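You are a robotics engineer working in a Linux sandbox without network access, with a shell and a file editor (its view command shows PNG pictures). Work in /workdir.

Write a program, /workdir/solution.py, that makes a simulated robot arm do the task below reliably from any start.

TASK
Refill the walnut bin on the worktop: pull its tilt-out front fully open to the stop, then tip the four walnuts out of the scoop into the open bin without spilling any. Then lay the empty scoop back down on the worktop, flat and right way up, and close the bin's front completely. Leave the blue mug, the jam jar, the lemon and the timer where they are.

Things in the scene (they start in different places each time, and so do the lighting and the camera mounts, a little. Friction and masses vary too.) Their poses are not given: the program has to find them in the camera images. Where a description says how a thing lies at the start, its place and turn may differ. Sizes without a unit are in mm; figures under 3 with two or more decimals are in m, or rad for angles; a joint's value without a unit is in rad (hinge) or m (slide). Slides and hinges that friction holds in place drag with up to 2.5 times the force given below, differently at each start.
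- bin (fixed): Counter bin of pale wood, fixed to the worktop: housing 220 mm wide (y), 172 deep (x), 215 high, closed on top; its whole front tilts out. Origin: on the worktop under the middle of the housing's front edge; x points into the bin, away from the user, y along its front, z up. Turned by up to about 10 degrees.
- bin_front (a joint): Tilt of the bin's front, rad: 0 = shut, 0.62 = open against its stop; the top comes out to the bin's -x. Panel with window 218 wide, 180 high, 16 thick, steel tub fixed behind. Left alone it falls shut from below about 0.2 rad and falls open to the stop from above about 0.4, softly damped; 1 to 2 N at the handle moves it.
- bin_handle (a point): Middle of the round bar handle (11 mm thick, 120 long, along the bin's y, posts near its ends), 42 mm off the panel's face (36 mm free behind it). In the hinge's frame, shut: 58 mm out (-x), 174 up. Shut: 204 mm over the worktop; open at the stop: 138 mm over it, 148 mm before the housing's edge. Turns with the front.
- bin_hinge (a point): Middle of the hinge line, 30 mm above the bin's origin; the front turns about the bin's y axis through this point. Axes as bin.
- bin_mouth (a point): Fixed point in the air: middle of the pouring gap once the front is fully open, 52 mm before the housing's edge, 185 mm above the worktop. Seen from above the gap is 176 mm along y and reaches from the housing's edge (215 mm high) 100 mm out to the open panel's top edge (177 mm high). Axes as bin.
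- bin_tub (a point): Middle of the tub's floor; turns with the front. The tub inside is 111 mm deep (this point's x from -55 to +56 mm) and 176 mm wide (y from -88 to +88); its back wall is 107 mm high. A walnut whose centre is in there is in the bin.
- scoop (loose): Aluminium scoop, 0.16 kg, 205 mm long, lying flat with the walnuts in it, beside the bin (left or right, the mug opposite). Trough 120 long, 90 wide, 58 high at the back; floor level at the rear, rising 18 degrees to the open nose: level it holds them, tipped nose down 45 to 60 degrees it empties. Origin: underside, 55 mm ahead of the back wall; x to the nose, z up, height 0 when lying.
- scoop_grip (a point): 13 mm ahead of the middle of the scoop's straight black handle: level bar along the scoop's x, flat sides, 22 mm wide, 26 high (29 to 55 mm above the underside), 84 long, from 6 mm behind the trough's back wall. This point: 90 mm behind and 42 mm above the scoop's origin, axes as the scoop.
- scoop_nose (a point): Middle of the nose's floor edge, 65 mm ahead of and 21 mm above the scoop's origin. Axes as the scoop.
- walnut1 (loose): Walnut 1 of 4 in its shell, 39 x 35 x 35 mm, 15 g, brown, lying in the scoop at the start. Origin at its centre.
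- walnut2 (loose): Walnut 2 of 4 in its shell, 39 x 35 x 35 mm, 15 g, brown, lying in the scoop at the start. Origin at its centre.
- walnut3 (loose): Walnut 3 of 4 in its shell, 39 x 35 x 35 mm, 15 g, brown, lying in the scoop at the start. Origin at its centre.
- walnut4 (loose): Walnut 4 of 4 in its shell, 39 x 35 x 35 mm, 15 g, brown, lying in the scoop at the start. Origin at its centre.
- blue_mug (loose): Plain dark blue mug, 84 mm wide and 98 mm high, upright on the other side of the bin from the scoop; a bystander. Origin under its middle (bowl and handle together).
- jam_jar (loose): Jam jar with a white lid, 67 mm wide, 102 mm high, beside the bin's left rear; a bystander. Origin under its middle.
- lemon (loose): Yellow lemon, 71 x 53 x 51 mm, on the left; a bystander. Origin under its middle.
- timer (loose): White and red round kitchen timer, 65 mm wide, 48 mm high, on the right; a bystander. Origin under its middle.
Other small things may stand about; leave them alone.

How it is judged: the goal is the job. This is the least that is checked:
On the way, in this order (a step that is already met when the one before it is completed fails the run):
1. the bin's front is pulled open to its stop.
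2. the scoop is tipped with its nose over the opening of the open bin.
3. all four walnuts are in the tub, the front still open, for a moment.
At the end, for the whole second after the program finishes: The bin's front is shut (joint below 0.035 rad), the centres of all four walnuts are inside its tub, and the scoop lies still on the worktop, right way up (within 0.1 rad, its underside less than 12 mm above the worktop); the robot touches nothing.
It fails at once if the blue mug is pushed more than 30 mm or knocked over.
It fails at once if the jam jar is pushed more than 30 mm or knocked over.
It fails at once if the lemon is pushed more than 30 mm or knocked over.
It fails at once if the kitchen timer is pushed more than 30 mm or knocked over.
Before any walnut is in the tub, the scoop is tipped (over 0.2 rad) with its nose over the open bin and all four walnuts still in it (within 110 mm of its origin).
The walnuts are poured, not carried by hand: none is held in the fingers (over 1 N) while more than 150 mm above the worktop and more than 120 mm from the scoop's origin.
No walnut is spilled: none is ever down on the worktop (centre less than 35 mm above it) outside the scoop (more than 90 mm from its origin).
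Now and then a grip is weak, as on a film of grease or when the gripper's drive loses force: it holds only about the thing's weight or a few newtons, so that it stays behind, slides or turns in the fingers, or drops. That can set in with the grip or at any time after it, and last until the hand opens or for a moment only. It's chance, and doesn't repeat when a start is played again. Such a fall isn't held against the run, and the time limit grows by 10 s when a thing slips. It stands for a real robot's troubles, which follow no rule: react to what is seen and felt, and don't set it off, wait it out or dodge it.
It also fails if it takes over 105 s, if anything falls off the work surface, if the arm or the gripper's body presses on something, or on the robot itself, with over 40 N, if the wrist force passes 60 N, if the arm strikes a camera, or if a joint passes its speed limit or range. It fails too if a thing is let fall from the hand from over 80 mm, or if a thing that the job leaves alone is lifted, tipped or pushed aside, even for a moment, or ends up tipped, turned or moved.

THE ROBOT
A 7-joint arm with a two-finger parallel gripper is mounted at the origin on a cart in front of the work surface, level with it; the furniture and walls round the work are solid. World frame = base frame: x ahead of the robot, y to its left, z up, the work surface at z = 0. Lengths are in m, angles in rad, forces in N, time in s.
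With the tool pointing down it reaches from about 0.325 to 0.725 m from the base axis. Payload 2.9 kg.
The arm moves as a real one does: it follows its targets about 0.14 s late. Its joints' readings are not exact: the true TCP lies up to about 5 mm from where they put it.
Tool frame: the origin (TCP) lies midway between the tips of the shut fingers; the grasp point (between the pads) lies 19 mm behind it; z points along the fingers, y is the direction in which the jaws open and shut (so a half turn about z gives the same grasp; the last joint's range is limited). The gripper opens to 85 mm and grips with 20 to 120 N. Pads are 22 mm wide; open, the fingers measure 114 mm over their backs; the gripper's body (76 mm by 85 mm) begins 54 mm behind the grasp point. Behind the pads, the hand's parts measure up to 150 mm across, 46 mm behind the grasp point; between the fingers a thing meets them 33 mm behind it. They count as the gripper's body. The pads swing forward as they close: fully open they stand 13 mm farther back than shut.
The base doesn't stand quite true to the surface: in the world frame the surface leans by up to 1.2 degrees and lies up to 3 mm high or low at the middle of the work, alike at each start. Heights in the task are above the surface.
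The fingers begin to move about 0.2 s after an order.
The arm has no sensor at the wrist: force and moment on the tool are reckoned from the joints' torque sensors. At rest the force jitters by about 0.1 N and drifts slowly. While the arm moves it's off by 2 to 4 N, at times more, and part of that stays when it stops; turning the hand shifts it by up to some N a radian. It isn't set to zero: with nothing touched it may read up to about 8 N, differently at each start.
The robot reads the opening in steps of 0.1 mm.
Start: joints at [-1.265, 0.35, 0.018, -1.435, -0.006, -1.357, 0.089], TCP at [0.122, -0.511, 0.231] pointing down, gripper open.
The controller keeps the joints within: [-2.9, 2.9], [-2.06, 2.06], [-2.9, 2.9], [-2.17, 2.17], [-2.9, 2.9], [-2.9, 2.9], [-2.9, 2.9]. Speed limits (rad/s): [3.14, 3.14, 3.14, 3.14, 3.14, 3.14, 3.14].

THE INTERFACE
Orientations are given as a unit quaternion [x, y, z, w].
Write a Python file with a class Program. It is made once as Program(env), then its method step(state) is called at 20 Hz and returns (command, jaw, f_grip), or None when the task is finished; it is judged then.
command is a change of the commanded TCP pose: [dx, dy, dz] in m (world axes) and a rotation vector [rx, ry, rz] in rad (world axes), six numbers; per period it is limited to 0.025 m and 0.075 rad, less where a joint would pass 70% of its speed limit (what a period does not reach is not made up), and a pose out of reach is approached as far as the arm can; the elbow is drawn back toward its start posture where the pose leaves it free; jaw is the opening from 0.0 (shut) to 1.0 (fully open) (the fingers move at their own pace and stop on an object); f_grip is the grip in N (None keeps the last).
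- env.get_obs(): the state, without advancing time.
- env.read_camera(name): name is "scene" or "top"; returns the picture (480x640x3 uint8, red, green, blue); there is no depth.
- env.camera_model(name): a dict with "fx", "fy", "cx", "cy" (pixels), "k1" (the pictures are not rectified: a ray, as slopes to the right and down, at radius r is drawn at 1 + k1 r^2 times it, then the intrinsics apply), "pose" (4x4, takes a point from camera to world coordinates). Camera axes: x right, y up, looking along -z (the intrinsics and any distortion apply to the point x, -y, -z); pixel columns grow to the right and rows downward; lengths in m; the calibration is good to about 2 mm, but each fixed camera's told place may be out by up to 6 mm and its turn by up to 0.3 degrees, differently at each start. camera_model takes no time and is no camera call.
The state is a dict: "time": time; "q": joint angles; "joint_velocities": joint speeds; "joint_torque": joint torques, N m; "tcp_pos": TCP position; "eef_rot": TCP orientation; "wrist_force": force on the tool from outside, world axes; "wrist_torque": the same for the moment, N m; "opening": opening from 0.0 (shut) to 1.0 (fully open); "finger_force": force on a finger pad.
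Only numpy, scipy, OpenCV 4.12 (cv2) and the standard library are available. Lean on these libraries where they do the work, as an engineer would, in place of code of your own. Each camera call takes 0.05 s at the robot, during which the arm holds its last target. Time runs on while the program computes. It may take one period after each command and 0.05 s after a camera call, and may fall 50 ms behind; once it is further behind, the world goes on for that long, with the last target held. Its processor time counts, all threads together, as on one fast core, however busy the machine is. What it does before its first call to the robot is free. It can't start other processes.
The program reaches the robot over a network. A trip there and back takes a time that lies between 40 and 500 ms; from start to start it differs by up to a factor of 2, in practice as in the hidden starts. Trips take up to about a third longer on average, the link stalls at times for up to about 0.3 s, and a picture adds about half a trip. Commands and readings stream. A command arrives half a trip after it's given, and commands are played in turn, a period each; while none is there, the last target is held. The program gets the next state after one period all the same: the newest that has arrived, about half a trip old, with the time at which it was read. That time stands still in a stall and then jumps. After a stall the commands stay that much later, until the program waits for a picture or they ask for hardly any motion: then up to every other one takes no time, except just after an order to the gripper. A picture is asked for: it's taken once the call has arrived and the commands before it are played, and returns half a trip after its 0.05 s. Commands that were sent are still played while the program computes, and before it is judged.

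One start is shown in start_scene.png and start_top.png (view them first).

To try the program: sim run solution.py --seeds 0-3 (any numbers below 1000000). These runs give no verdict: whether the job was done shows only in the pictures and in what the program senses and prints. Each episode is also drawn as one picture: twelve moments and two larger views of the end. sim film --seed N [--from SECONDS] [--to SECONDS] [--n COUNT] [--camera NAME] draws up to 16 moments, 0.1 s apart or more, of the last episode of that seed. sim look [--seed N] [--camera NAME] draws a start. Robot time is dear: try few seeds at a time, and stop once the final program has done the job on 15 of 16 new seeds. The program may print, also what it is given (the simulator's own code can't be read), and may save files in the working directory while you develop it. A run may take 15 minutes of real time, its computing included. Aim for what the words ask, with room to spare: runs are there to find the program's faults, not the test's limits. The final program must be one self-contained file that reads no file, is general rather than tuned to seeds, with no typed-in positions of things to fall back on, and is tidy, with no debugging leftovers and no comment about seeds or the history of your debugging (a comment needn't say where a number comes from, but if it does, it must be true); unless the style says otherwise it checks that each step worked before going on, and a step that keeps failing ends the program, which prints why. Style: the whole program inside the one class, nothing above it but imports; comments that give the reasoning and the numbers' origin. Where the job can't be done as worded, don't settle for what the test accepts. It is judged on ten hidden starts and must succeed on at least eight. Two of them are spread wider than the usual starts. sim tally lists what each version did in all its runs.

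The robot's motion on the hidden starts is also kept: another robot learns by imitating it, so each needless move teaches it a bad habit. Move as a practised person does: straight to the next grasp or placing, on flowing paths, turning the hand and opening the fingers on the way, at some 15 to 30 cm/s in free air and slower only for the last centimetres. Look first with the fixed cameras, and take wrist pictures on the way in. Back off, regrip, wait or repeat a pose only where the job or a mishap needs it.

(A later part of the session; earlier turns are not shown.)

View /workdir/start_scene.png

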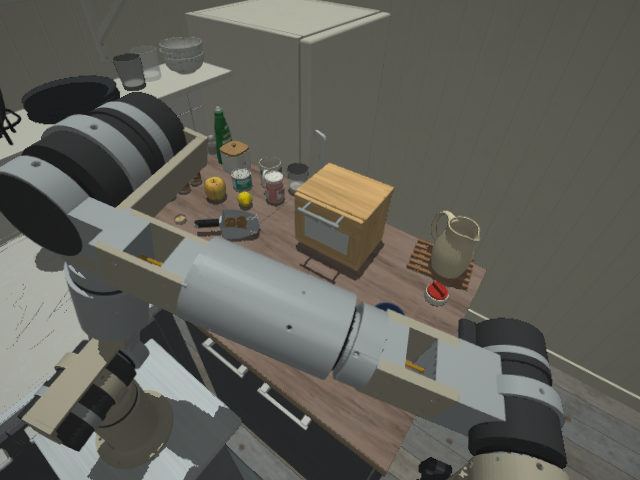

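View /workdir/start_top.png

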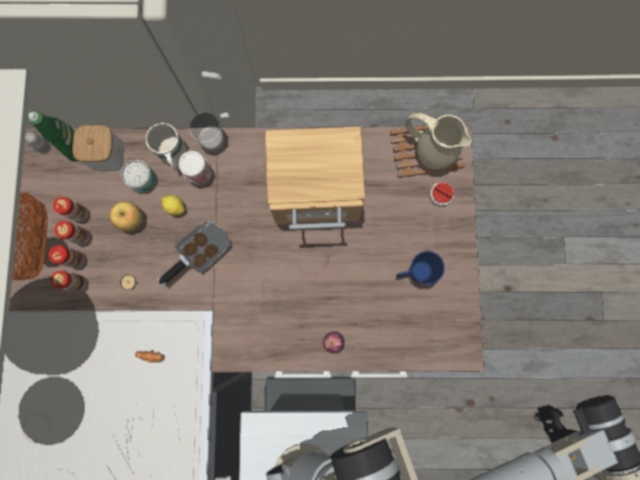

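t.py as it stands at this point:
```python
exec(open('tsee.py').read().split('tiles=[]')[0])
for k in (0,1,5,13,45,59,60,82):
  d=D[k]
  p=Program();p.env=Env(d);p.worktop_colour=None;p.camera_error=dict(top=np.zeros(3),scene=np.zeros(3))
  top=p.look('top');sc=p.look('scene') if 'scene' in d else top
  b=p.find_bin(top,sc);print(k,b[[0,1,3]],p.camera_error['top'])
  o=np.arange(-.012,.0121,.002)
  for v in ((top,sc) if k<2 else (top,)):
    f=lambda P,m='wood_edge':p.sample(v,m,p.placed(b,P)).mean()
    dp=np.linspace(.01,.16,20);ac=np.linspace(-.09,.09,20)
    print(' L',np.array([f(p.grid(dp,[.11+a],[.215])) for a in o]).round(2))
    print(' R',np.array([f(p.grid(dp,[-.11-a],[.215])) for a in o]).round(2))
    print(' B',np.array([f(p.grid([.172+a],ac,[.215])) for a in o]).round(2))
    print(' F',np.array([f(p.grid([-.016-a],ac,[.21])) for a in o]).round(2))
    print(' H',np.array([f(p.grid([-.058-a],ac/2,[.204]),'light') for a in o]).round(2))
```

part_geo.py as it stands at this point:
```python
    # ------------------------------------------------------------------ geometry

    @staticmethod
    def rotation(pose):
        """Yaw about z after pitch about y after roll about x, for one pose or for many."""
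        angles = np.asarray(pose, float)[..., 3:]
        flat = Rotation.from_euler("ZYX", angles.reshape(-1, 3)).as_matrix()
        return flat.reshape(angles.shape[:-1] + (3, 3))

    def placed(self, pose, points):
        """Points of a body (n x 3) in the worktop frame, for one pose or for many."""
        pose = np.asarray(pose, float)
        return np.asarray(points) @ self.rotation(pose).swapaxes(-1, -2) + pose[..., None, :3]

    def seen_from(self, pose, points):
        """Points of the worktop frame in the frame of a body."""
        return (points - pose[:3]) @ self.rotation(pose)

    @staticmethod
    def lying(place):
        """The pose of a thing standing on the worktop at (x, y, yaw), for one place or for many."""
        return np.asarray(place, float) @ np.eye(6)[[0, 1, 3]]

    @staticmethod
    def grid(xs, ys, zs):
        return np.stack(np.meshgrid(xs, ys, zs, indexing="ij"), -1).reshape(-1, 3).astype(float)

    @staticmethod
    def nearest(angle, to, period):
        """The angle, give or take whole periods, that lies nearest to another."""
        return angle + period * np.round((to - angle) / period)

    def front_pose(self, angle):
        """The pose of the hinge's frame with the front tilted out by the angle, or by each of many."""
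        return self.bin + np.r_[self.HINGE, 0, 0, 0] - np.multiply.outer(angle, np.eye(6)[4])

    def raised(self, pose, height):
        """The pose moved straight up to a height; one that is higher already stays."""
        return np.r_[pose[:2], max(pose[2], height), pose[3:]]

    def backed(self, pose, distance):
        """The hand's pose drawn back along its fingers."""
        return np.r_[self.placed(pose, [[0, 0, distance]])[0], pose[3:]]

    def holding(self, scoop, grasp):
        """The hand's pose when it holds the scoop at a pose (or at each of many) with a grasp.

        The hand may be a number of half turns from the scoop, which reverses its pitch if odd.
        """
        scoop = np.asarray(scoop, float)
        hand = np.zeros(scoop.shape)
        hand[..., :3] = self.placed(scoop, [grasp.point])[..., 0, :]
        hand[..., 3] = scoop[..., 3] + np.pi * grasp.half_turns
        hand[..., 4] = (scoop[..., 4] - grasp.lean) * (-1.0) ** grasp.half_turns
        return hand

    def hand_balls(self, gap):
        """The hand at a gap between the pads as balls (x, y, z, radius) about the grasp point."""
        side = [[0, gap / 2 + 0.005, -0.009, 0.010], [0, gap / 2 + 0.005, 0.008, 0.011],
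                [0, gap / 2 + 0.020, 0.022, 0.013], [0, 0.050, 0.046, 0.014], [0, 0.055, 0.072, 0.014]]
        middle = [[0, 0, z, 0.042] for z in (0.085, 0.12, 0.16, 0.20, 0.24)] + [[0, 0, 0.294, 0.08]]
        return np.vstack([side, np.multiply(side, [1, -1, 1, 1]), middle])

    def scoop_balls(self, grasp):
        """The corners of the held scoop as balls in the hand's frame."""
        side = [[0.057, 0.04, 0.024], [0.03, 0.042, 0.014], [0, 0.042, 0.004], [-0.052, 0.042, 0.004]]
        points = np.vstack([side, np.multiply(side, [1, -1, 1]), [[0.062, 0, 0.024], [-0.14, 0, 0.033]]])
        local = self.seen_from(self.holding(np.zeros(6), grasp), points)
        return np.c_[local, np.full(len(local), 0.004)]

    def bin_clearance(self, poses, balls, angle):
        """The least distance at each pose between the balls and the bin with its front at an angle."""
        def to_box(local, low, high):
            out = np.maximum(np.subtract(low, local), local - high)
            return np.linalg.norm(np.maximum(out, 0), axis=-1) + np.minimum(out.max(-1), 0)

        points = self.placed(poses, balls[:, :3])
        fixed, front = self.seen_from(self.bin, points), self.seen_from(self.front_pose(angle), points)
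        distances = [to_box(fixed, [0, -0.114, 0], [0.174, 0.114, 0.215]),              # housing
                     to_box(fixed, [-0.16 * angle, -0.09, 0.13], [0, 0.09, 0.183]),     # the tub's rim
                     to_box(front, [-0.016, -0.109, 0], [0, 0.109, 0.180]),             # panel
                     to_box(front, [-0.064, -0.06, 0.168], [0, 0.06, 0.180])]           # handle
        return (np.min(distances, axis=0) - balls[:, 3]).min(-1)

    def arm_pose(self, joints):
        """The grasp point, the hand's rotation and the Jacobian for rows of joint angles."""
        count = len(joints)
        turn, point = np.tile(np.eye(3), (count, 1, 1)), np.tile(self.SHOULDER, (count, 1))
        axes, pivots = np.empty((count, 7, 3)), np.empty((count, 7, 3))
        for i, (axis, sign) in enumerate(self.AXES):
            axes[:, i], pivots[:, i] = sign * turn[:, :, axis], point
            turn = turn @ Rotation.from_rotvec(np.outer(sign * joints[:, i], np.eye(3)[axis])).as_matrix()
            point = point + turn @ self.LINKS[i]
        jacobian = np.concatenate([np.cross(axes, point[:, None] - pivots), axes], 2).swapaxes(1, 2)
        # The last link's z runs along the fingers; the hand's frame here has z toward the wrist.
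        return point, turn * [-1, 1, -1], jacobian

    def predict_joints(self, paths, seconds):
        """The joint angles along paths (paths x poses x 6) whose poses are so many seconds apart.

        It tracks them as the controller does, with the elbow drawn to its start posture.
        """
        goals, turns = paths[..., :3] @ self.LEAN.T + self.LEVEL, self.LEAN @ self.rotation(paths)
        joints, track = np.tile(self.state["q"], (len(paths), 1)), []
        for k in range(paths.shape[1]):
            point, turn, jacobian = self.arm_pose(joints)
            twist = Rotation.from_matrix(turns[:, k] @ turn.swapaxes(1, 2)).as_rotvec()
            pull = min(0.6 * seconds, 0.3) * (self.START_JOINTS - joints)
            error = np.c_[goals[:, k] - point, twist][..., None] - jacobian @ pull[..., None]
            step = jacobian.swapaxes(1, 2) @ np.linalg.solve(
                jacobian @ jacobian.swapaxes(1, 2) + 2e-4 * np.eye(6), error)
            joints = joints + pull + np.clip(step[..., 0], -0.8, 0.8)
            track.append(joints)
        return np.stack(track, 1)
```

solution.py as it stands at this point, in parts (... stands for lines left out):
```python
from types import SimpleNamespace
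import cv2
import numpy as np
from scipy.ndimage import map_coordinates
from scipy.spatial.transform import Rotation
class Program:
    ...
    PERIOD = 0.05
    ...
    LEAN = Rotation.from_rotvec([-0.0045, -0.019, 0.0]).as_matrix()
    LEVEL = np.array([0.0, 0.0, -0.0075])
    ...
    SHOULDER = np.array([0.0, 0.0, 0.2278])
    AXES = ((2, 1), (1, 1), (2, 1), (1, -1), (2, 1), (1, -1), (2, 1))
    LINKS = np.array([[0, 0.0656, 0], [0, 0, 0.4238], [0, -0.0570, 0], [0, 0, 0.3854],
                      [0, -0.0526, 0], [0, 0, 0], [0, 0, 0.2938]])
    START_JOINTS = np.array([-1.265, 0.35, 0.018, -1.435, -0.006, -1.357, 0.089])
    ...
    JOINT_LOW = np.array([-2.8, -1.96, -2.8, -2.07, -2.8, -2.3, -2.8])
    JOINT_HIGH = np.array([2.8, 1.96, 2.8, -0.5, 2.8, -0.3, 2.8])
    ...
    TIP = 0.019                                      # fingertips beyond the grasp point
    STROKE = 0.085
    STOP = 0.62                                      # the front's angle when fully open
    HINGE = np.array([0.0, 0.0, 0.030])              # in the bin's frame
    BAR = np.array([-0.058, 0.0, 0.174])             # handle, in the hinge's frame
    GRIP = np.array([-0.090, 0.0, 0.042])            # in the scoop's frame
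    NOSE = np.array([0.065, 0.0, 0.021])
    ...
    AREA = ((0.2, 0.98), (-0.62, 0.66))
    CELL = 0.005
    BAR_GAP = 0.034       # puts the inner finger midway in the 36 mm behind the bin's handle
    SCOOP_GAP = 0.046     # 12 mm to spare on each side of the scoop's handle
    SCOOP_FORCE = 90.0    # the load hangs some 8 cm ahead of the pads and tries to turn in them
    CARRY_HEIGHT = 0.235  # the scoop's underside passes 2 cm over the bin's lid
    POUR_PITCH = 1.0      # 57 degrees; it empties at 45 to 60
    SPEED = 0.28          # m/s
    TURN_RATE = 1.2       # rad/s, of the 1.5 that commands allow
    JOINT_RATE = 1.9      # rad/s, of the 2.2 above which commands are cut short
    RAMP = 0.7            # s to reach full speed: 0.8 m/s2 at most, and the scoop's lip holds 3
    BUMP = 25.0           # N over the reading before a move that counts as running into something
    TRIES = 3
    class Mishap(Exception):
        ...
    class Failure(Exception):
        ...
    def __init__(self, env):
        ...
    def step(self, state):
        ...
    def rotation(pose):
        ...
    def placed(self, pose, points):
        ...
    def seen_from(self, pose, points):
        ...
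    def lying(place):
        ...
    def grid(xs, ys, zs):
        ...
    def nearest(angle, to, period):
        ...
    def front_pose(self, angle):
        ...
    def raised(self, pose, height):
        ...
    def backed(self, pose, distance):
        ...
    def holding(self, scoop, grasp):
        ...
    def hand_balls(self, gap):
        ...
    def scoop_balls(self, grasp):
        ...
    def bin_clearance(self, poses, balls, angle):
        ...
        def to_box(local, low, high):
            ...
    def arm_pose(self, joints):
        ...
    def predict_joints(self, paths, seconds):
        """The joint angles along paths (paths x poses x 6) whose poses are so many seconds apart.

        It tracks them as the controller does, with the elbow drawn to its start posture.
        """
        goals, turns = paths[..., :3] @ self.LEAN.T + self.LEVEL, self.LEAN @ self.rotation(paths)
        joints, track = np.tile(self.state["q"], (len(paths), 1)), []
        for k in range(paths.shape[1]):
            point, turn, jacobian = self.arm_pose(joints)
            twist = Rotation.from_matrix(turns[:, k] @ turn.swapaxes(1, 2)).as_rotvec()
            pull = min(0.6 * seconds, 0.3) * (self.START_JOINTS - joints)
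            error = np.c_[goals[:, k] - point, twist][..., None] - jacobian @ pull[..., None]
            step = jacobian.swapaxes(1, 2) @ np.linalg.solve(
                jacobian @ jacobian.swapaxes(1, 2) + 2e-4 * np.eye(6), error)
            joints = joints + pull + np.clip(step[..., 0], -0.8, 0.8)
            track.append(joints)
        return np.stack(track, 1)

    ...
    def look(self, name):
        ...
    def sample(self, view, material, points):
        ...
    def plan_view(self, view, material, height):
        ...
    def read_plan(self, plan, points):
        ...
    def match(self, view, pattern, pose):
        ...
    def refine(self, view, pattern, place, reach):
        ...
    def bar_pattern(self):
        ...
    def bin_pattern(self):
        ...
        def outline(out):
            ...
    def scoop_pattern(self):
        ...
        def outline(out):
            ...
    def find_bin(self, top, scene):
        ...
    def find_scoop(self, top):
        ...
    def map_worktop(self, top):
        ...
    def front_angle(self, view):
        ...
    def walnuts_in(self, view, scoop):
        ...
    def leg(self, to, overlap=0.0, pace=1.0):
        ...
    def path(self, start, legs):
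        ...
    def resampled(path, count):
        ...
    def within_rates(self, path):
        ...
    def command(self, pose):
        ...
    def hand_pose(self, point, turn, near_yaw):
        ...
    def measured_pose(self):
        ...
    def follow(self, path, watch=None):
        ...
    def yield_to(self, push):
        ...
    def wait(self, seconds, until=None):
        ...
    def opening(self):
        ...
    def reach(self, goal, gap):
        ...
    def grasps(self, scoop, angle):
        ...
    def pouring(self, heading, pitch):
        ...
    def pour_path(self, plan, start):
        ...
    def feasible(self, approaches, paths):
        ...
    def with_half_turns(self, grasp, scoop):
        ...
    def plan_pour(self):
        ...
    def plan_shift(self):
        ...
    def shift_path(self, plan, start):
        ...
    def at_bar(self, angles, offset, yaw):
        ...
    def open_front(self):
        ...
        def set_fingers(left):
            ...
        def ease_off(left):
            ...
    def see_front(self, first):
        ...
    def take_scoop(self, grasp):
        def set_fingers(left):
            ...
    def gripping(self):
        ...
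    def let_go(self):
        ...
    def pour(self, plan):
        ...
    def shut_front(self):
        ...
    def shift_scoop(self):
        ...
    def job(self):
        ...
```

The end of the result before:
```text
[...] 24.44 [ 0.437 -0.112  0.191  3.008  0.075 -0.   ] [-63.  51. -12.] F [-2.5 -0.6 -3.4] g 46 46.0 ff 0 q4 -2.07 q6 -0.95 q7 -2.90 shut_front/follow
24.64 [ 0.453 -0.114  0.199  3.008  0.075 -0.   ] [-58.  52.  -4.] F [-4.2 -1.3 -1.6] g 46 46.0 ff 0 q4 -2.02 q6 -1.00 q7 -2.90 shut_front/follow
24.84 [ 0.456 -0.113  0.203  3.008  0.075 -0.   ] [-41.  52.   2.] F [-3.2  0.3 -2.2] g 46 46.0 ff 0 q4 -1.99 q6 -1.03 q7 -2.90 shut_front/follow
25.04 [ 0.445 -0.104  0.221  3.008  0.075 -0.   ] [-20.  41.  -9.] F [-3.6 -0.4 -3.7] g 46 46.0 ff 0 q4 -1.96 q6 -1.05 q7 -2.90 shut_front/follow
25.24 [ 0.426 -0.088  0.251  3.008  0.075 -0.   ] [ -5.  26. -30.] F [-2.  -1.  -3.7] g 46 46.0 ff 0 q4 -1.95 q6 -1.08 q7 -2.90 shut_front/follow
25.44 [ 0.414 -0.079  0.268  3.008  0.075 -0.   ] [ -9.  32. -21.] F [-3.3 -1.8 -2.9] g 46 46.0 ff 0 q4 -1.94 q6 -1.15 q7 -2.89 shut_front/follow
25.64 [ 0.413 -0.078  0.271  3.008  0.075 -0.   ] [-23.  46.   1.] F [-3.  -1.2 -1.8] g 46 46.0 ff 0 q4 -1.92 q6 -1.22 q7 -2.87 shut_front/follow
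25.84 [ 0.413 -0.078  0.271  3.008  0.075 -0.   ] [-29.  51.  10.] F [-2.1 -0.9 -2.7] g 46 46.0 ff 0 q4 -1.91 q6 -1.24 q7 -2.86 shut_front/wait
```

```bash
cd /workdir; cat > t.py <<'E'
import pickle,numpy as np,re
np.set_printoptions(precision=2,suppress=True,linewidth=200,sign=' ')
src=open('solution.py').read()
for g in (.3,.6,1,1.5,2.5):
  ns={};exec(src.replace('min(0.6 * seconds, 0.3)','min(%f*seconds,.6)'%g),ns);p=ns['Program'](None)
  for r in (2375,2377,2378,2376):
    d=pickle.load(open(f'data/run_{r}.pkl','rb'));L=d['log'];p.state=L[0][0]
    M=np.array([l[2] for l in L]);Q=np.array([l[0]['q'] for l in L])
    e=p.predict_joints(M[None],.05)[0]-Q; e5=p.predict_joints(M[None,::5],.25)[0]-Q[::5]
    print(g,abs(e).max(0),abs(e5).max(0))
from solution import Program
d=pickle.load(open(f'data/run_2378.pkl','rb'));p=Program(None);p.state=d['log'][0][0];p.pose=d['log'][0][1];p.bin=d['bin'];p.scoop=d['scoop'];p.to_things=np.ones((156,256))
f=p.feasible
def ff(a,b):
    r=f(a,b)
    for s,pa,x,y in zip(a,b,*r): print(s[3:5],pa[-1,3:5],'%.2f %.2f'%(x,y))
    return r
p.feasible=ff;p.plan_pour()
E
python3 t.py | head -90
```

```text
0.3 [ 1.18  0.2   1.32  0.22  0.59  0.21  0.52] [ 1.27  0.29  1.42  0.23  0.6   0.22  0.53]
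0.3 [ 0.65  0.11  0.68  0.13  0.31  0.1   0.28] [ 0.66  0.12  0.69  0.14  0.32  0.09  0.29]
0.3 [ 1.38  0.21  1.34  0.21  0.6   0.23  0.51] [ 1.38  0.3   1.45  0.23  0.6   0.23  0.51]
0.3 [ 0.9   0.15  0.93  0.19  0.48  0.22  0.43] [ 0.93  0.16  1.01  0.21  0.51  0.24  0.46]
0.6 [ 1.18  0.2   1.32  0.22  0.59  0.21  0.53] [ 1.25  0.28  1.4   0.23  0.59  0.21  0.53]
0.6 [ 0.69  0.11  0.72  0.13  0.29  0.1   0.26] [ 0.7   0.12  0.73  0.13  0.29  0.1   0.27]
0.6 [ 1.29  0.2   1.36  0.22  0.6   0.23  0.51] [ 1.33  0.29  1.46  0.23  0.6   0.23  0.51]
0.6 [ 0.91  0.15  0.94  0.18  0.46  0.22  0.41] [ 0.92  0.16  0.96  0.2   0.48  0.22  0.43]
1 [ 1.17  0.19  1.32  0.22  0.59  0.21  0.53] [ 1.25  0.27  1.4   0.23  0.59  0.21  0.53]
1 [ 0.71  0.12  0.75  0.13  0.26  0.1   0.24] [ 0.71  0.12  0.76  0.14  0.27  0.1   0.24]
1 [ 1.22  0.2   1.38  0.22  0.61  0.23  0.52] [ 1.34  0.28  1.48  0.23  0.61  0.23  0.52]
1 [ 0.93  0.15  0.96  0.18  0.46  0.21  0.41] [ 0.93  0.16  0.97  0.19  0.46  0.22  0.41]
1.5 [ 1.17  0.18  1.32  0.22  0.59  0.21  0.53] [ 1.24  0.26  1.39  0.23  0.59  0.22  0.83]
1.5 [ 0.72  0.12  0.77  0.14  0.24  0.1   0.22] [ 0.72  0.13  0.77  0.14  0.24  0.1   0.22]
1.5 [ 1.22  0.19  1.39  0.22  0.61  0.23  0.52] [ 1.35  0.25  1.49  0.23  0.61  0.23  0.88]
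1.5 [ 0.94  0.16  0.97  0.18  0.45  0.2   0.4 ] [ 0.95  0.17  0.98  0.19  0.45  0.21  0.4 ]
2.5 [ 1.15  0.17  1.32  0.22  0.6   0.22  0.53] [ 1.28  0.27  1.43  0.25  0.6   0.23  1.63]
2.5 [ 0.73  0.12  0.77  0.14  0.23  0.1   0.2 ] [ 0.74  0.13  0.77  0.14  0.24  0.09  0.21]
2.5 [ 1.21  0.18  1.39  0.22  0.61  0.23  0.52] [ 1.35  0.25  1.41  0.24  0.62  0.25  1.67]
2.5 [ 0.96  0.16  0.98  0.17  0.45  0.2   0.4 ] [ 0.97  0.17  0.99  0.18  0.45  0.2   0.4 ]
[-0.05  0.3 ] [-1.7  1.3] -0.47 5.77
[-0.05  0.3 ] [-1.18  1.3 ] -0.18 5.36
[-0.05  0.3 ] [-0.66  1.3 ] 0.20 6.06
[-0.05  0.3 ] [-0.13  1.3 ] 0.38 6.87
[-0.05  0.3 ] [ 0.39  1.3 ] 0.25 7.74
[-0.05  0.3 ] [ 0.91  1.3 ] -0.07 8.53
[-0.05  0.3 ] [ 1.44  1.3 ] -0.18 9.50
[ 3.09 -0.3 ] [ 1.44 -1.3 ] -0.44 6.23
[ 3.09 -0.3 ] [ 1.96 -1.3 ] -0.30 6.32
[-0.05  0.15] [-1.7   1.15] -0.34 6.34
[-0.05  0.15] [-1.18  1.15] -0.22 5.57
[-0.05  0.15] [-0.66  1.15] 0.12 6.32
[-0.05  0.15] [-0.13  1.15] 0.29 7.29
[-0.05  0.15] [ 0.39  1.15] 0.17 8.30
[-0.05  0.15] [ 0.91  1.15] -0.14 9.14
[-0.05  0.15] [ 1.44  1.15] -0.22 10.06
[ 3.09 -0.15] [ 1.44 -1.15] -0.32 6.18
[ 3.09 -0.15] [ 1.96 -1.15] -0.31 6.11
[-0.05  0.  ] [-1.7  1. ] -0.20 7.03
[-0.05  0.  ] [-1.18  1.  ] -0.20 5.99
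[-0.05  0.  ] [-0.66  1.  ] 0.04 6.80
[-0.05  0.  ] [-0.13  1.  ] 0.18 7.95
[-0.05  0.  ] [ 0.39  1.  ] 0.07 9.06
[-0.05  0.  ] [ 0.91  1.  ] -0.20 9.98
[-0.05  0.  ] [ 1.44  1.  ] -0.20 10.82
[ 3.09 -0.  ] [ 1.44 -1.  ] -0.19 6.30
[ 3.09 -0.  ] [ 1.96 -1.  ] -0.19 5.91
[-0.05 -0.15] [-1.7   0.85] -0.05 8.27
[-0.05 -0.15] [-1.18  0.85] -0.05 7.08
[-0.05 -0.15] [-0.66  0.85] -0.05 7.93
[-0.05 -0.15] [-0.13  0.85] 0.06 9.28
[-0.05 -0.15] [ 0.39  0.85] -0.04 10.53
[-0.05 -0.15] [ 0.91  0.85] -0.05 11.59
[-0.05 -0.15] [ 1.44  0.85] -0.05 12.35
[ 3.09  0.15] [ 1.44 -0.85] -0.08 6.65
[ 3.09  0.15] [ 1.96 -0.85] -0.08 5.98
[-0.05 -0.3 ] [-1.7  0.7] 0.39 15.48
[-0.05 -0.3 ] [-1.18  0.7 ] 0.39 14.51
[-0.05 -0.3 ] [-0.66  0.7 ] 0.39 15.28
[-0.05 -0.3 ] [-0.13  0.7 ] 0.39 16.79
[-0.05 -0.3 ] [ 0.39  0.7 ] 0.39 18.01
[-0.05 -0.3 ] [ 0.91  0.7 ] 0.39 19.08
[-0.05 -0.3 ] [ 1.44  0.7 ] 0.39 19.56
[ 3.09  0.3 ] [ 1.44 -0.7 ] 0.02 7.13
[ 3.09  0.3 ] [ 1.96 -0.7 ] 0.02 6.27
[-0.05 -0.45] [-1.7   0.55] 0.10 8.50
[-0.05 -0.45] [-1.18  0.55] 0.10 10.27
[-0.05 -0.45] [-0.66  0.55] 0.12 8.96
[-0.05 -0.45] [-0.13  0.55] 0.17 10.28
[-0.05 -0.45] [ 0.39  0.55] 0.11 11.49
[-0.05 -0.45] [ 0.91  0.55] 0.10 12.57
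[-0.05 -0.45] [ 1.44  0.55] 0.10 12.71
[ 3.09  0.45] [ 1.44 -0.55] 0.11 7.49
[ 3.09  0.45] [ 1.96 -0.55] 0.11 6.50
```

```bash
cd /workdir; cat > t.py <<'E'
import pickle,numpy as np,re
np.set_printoptions(precision=2,suppress=True,linewidth=200,sign=' ')
src=open('solution.py').read()
for w in ([0,0,1,0,0,0,0],[0,1,1,1,0,0,0],[0,1,1,1,1,1,0]):
 for g in (1,2,3,5):
  ns={};exec(src.replace('min(0.6 * seconds, 0.3)','np.array(%s)*min(%f*seconds,1)'%(w,g)),ns);p=ns['Program'](None);E=[]
  for r in (2375,2377,2376):
    d=pickle.load(open(f'data/run_{r}.pkl','rb'));L=d['log'];p.state=L[0][0]
    M=np.array([l[2] for l in L]);Q=np.array([l[0]['q'] for l in L])
    e=p.predict_joints(M[None],.05)[0]-Q; e5=p.predict_joints(M[None,::5],.25)[0]-Q[::5]
    E.append(np.r_[abs(e).max(0),abs(e5).max(0)])
  print(w,g,np.max(E,0))
print(Q[::15])
E
python3 t.py
```

```text
[0, 0, 1, 0, 0, 0, 0] 1 [ 0.23  0.05  0.28  0.05  0.1   0.06  0.08  0.24  0.05  0.31  0.06  0.11  0.06  0.14]
[0, 0, 1, 0, 0, 0, 0] 2 [ 0.21  0.05  0.29  0.06  0.12  0.06  0.11  0.22  0.05  0.32  0.06  0.12  0.06  0.15]
[0, 0, 1, 0, 0, 0, 0] 3 [ 0.27  0.05  0.34  0.07  0.15  0.06  0.14  0.28  0.05  0.36  0.07  0.16  0.06  0.14]
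[0, 0, 1, 0, 0, 0, 0] 5 [ 0.33  0.05  0.42  0.08  0.18  0.06  0.16  0.32  0.05  0.41  0.07  0.17  0.06  0.15]
[0, 1, 1, 1, 0, 0, 0] 1 [ 0.17  0.04  0.2   0.04  0.08  0.04  0.06  0.17  0.06  0.23  0.05  0.08  0.04  0.1 ]
[0, 1, 1, 1, 0, 0, 0] 2 [ 0.25  0.05  0.32  0.07  0.15  0.05  0.13  0.26  0.06  0.33  0.06  0.15  0.05  0.14]
[0, 1, 1, 1, 0, 0, 0] 3 [ 0.33  0.05  0.41  0.08  0.18  0.05  0.16  0.34  0.06  0.42  0.08  0.19  0.05  0.16]
[0, 1, 1, 1, 0, 0, 0] 5 [ 0.4   0.06  0.48  0.09  0.19  0.05  0.17  0.39  0.06  0.47  0.09  0.19  0.05  0.17]
[0, 1, 1, 1, 1, 1, 0] 1 [ 0.11  0.02  0.14  0.03  0.09  0.03  0.07  0.11  0.03  0.14  0.03  0.09  0.03  0.07]
[0, 1, 1, 1, 1, 1, 0] 2 [ 0.26  0.04  0.34  0.07  0.18  0.05  0.15  0.27  0.04  0.35  0.07  0.18  0.05  0.15]
[0, 1, 1, 1, 1, 1, 0] 3 [ 0.33  0.05  0.43  0.09  0.21  0.06  0.18  0.35  0.05  0.44  0.08  0.22  0.06  0.18]
[0, 1, 1, 1, 1, 1, 0] 5 [ 0.41  0.06  0.5   0.1   0.24  0.07  0.2   0.39  0.06  0.49  0.09  0.23  0.12  0.19]
[[-1.26  0.35  0.02 -1.44 -0.01 -1.36  0.09]
 [-1.22  0.27  0.03 -1.55 -0.01 -1.33  0.01]
 [-0.91 -0.    0.16 -1.88 -0.02 -1.3  -0.21]
 [-0.5  -0.08  0.35 -1.96 -0.01 -1.31 -0.27]
 [-0.11  0.13  0.51 -1.78 -0.14 -1.36 -0.33]
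 [ 0.13  0.37  0.46 -1.71 -0.27 -1.22 -0.39]
 [ 0.24  0.51  0.31 -1.81 -0.3  -0.98 -0.38]
 [ 0.31  0.51  0.22 -1.78 -0.24 -1.   -0.42]
 [ 0.47  0.58  0.2  -1.66 -0.21 -1.05 -0.33]
 [ 0.51  0.6   0.14 -1.65 -0.19 -1.03 -0.35]
 [ 0.52  0.47  0.12 -1.5  -0.14 -1.3  -0.41]
 [ 0.28  0.25  0.05 -1.58 -0.08 -1.24 -1.14]
 [ 0.21  0.27  0.01 -1.65 -0.03 -1.1  -1.37]
 [ 0.22  0.26 -0.01 -1.68 -0.03 -1.09 -1.37]
 [ 0.32  0.13 -0.07 -1.99 -0.06 -0.83 -1.3 ]
 [ 0.35  0.1  -0.09 -2.07 -0.07 -0.77 -1.28]
 [ 0.44  0.1  -0.02 -1.82 -0.09 -1.1  -0.93]
 [ 0.54  0.37  0.05 -1.6  -0.04 -1.14 -0.48]
 [ 0.56  0.54  0.02 -1.73 -0.03 -0.85 -0.5 ]
 [ 0.56  0.47  0.01 -1.68 -0.02 -0.99 -0.5 ]
 [ 0.52  0.27 -0.01 -1.49 -0.01 -1.38 -0.59]
 [ 0.24  0.16 -0.17 -1.6   0.02 -1.37 -1.  ]
 [ 0.17  0.22 -0.17 -1.52 -0.17 -1.5  -1.05]
 [ 0.35  0.44 -0.11 -1.33 -0.48 -1.85 -0.84]
 [ 0.45  0.63 -0.11 -1.2  -0.62 -2.05 -0.81]
 [ 0.45  0.59 -0.14 -1.23 -0.58 -1.99 -0.82]
 [ 0.15  0.2  -0.21 -1.54 -0.09 -1.45 -1.11]
 [ 0.31  0.16 -0.06 -1.6   0.   -1.37 -0.83]
 [ 0.52  0.31  0.06 -1.52 -0.03 -1.29 -0.5 ]
 [ 0.54  0.52  0.03 -1.72 -0.03 -0.89 -0.48]
 [ 0.56  0.55  0.02 -1.73 -0.03 -0.85 -0.5 ]
 [ 0.56  0.46  0.01 -1.67 -0.02 -1.   -0.5 ]
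 [ 0.57  0.25 -0.06 -1.62  0.01 -1.22 -0.33]
 [ 0.54  0.01 -0.24 -1.95 -0.04 -1.05  0.27]
 [ 0.51  0.12 -0.24 -2.07 -0.01 -0.81  0.26]
 [ 0.45  0.19 -0.23 -1.88  0.01 -0.96  0.2 ]
 [ 0.39  0.23 -0.17 -1.71  0.01 -1.09  0.19]]
```

```bash
cd /workdir; sed -i 's/pull = min(0.6 \* seconds, 0.3) \* (self.START_JOINTS - joints)/pull = 0.8 * seconds * (self.START_JOINTS - joints) * [0, 1, 1, 1, 1, 1, 0]/' part_geo.py
cat > plot.py <<'E'
import pickle,sys,numpy as np,cv2
from scipy.spatial.transform import Rotation as R
rows=[]
for r in sys.argv[1:]:
    d=pickle.load(open(f'data/run_{r}.pkl','rb'));L=d['log'];t=np.array([l[0]['time'] for l in L])
    im=np.full((400,1600,3),255,np.uint8);X=t*1600/max(t[-1],30)
    def pl(y,c,o,s): cv2.polylines(im,[np.c_[X,o-np.array(y)*s].astype(np.int32)],False,c,1,cv2.LINE_AA)
    T=np.array([R.from_quat(l[0]['eef_rot']).inv().apply(l[0]['wrist_torque']) for l in L]);F=np.array([l[0]['wrist_force'] for l in L])
    for o in (100,250): cv2.line(im,(0,o),(1600,o),(200,200,200))
    pl(T[:,1]-T[0,1],(0,0,255),100,250);pl(F[:,2]-F[0,2],(255,0,0),250,12);pl([l[0]['finger_force'] for l in L],(0,150,0),399,1);pl([l[2][2] for l in L],(0,0,0),399,400);pl([l[0]['opening'] for l in L],(200,0,200),399,170)
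    for s in range(0,int(t[-1]),2): cv2.putText(im,str(s),(int(s*1600/max(t[-1],30)),12),0,.4,(0,0,0))
    rows.append(im)
cv2.imwrite('o.png',np.vstack(rows))
E
python3 plot.py 2375 2377 2378 2376
```

View /workdir/o.png

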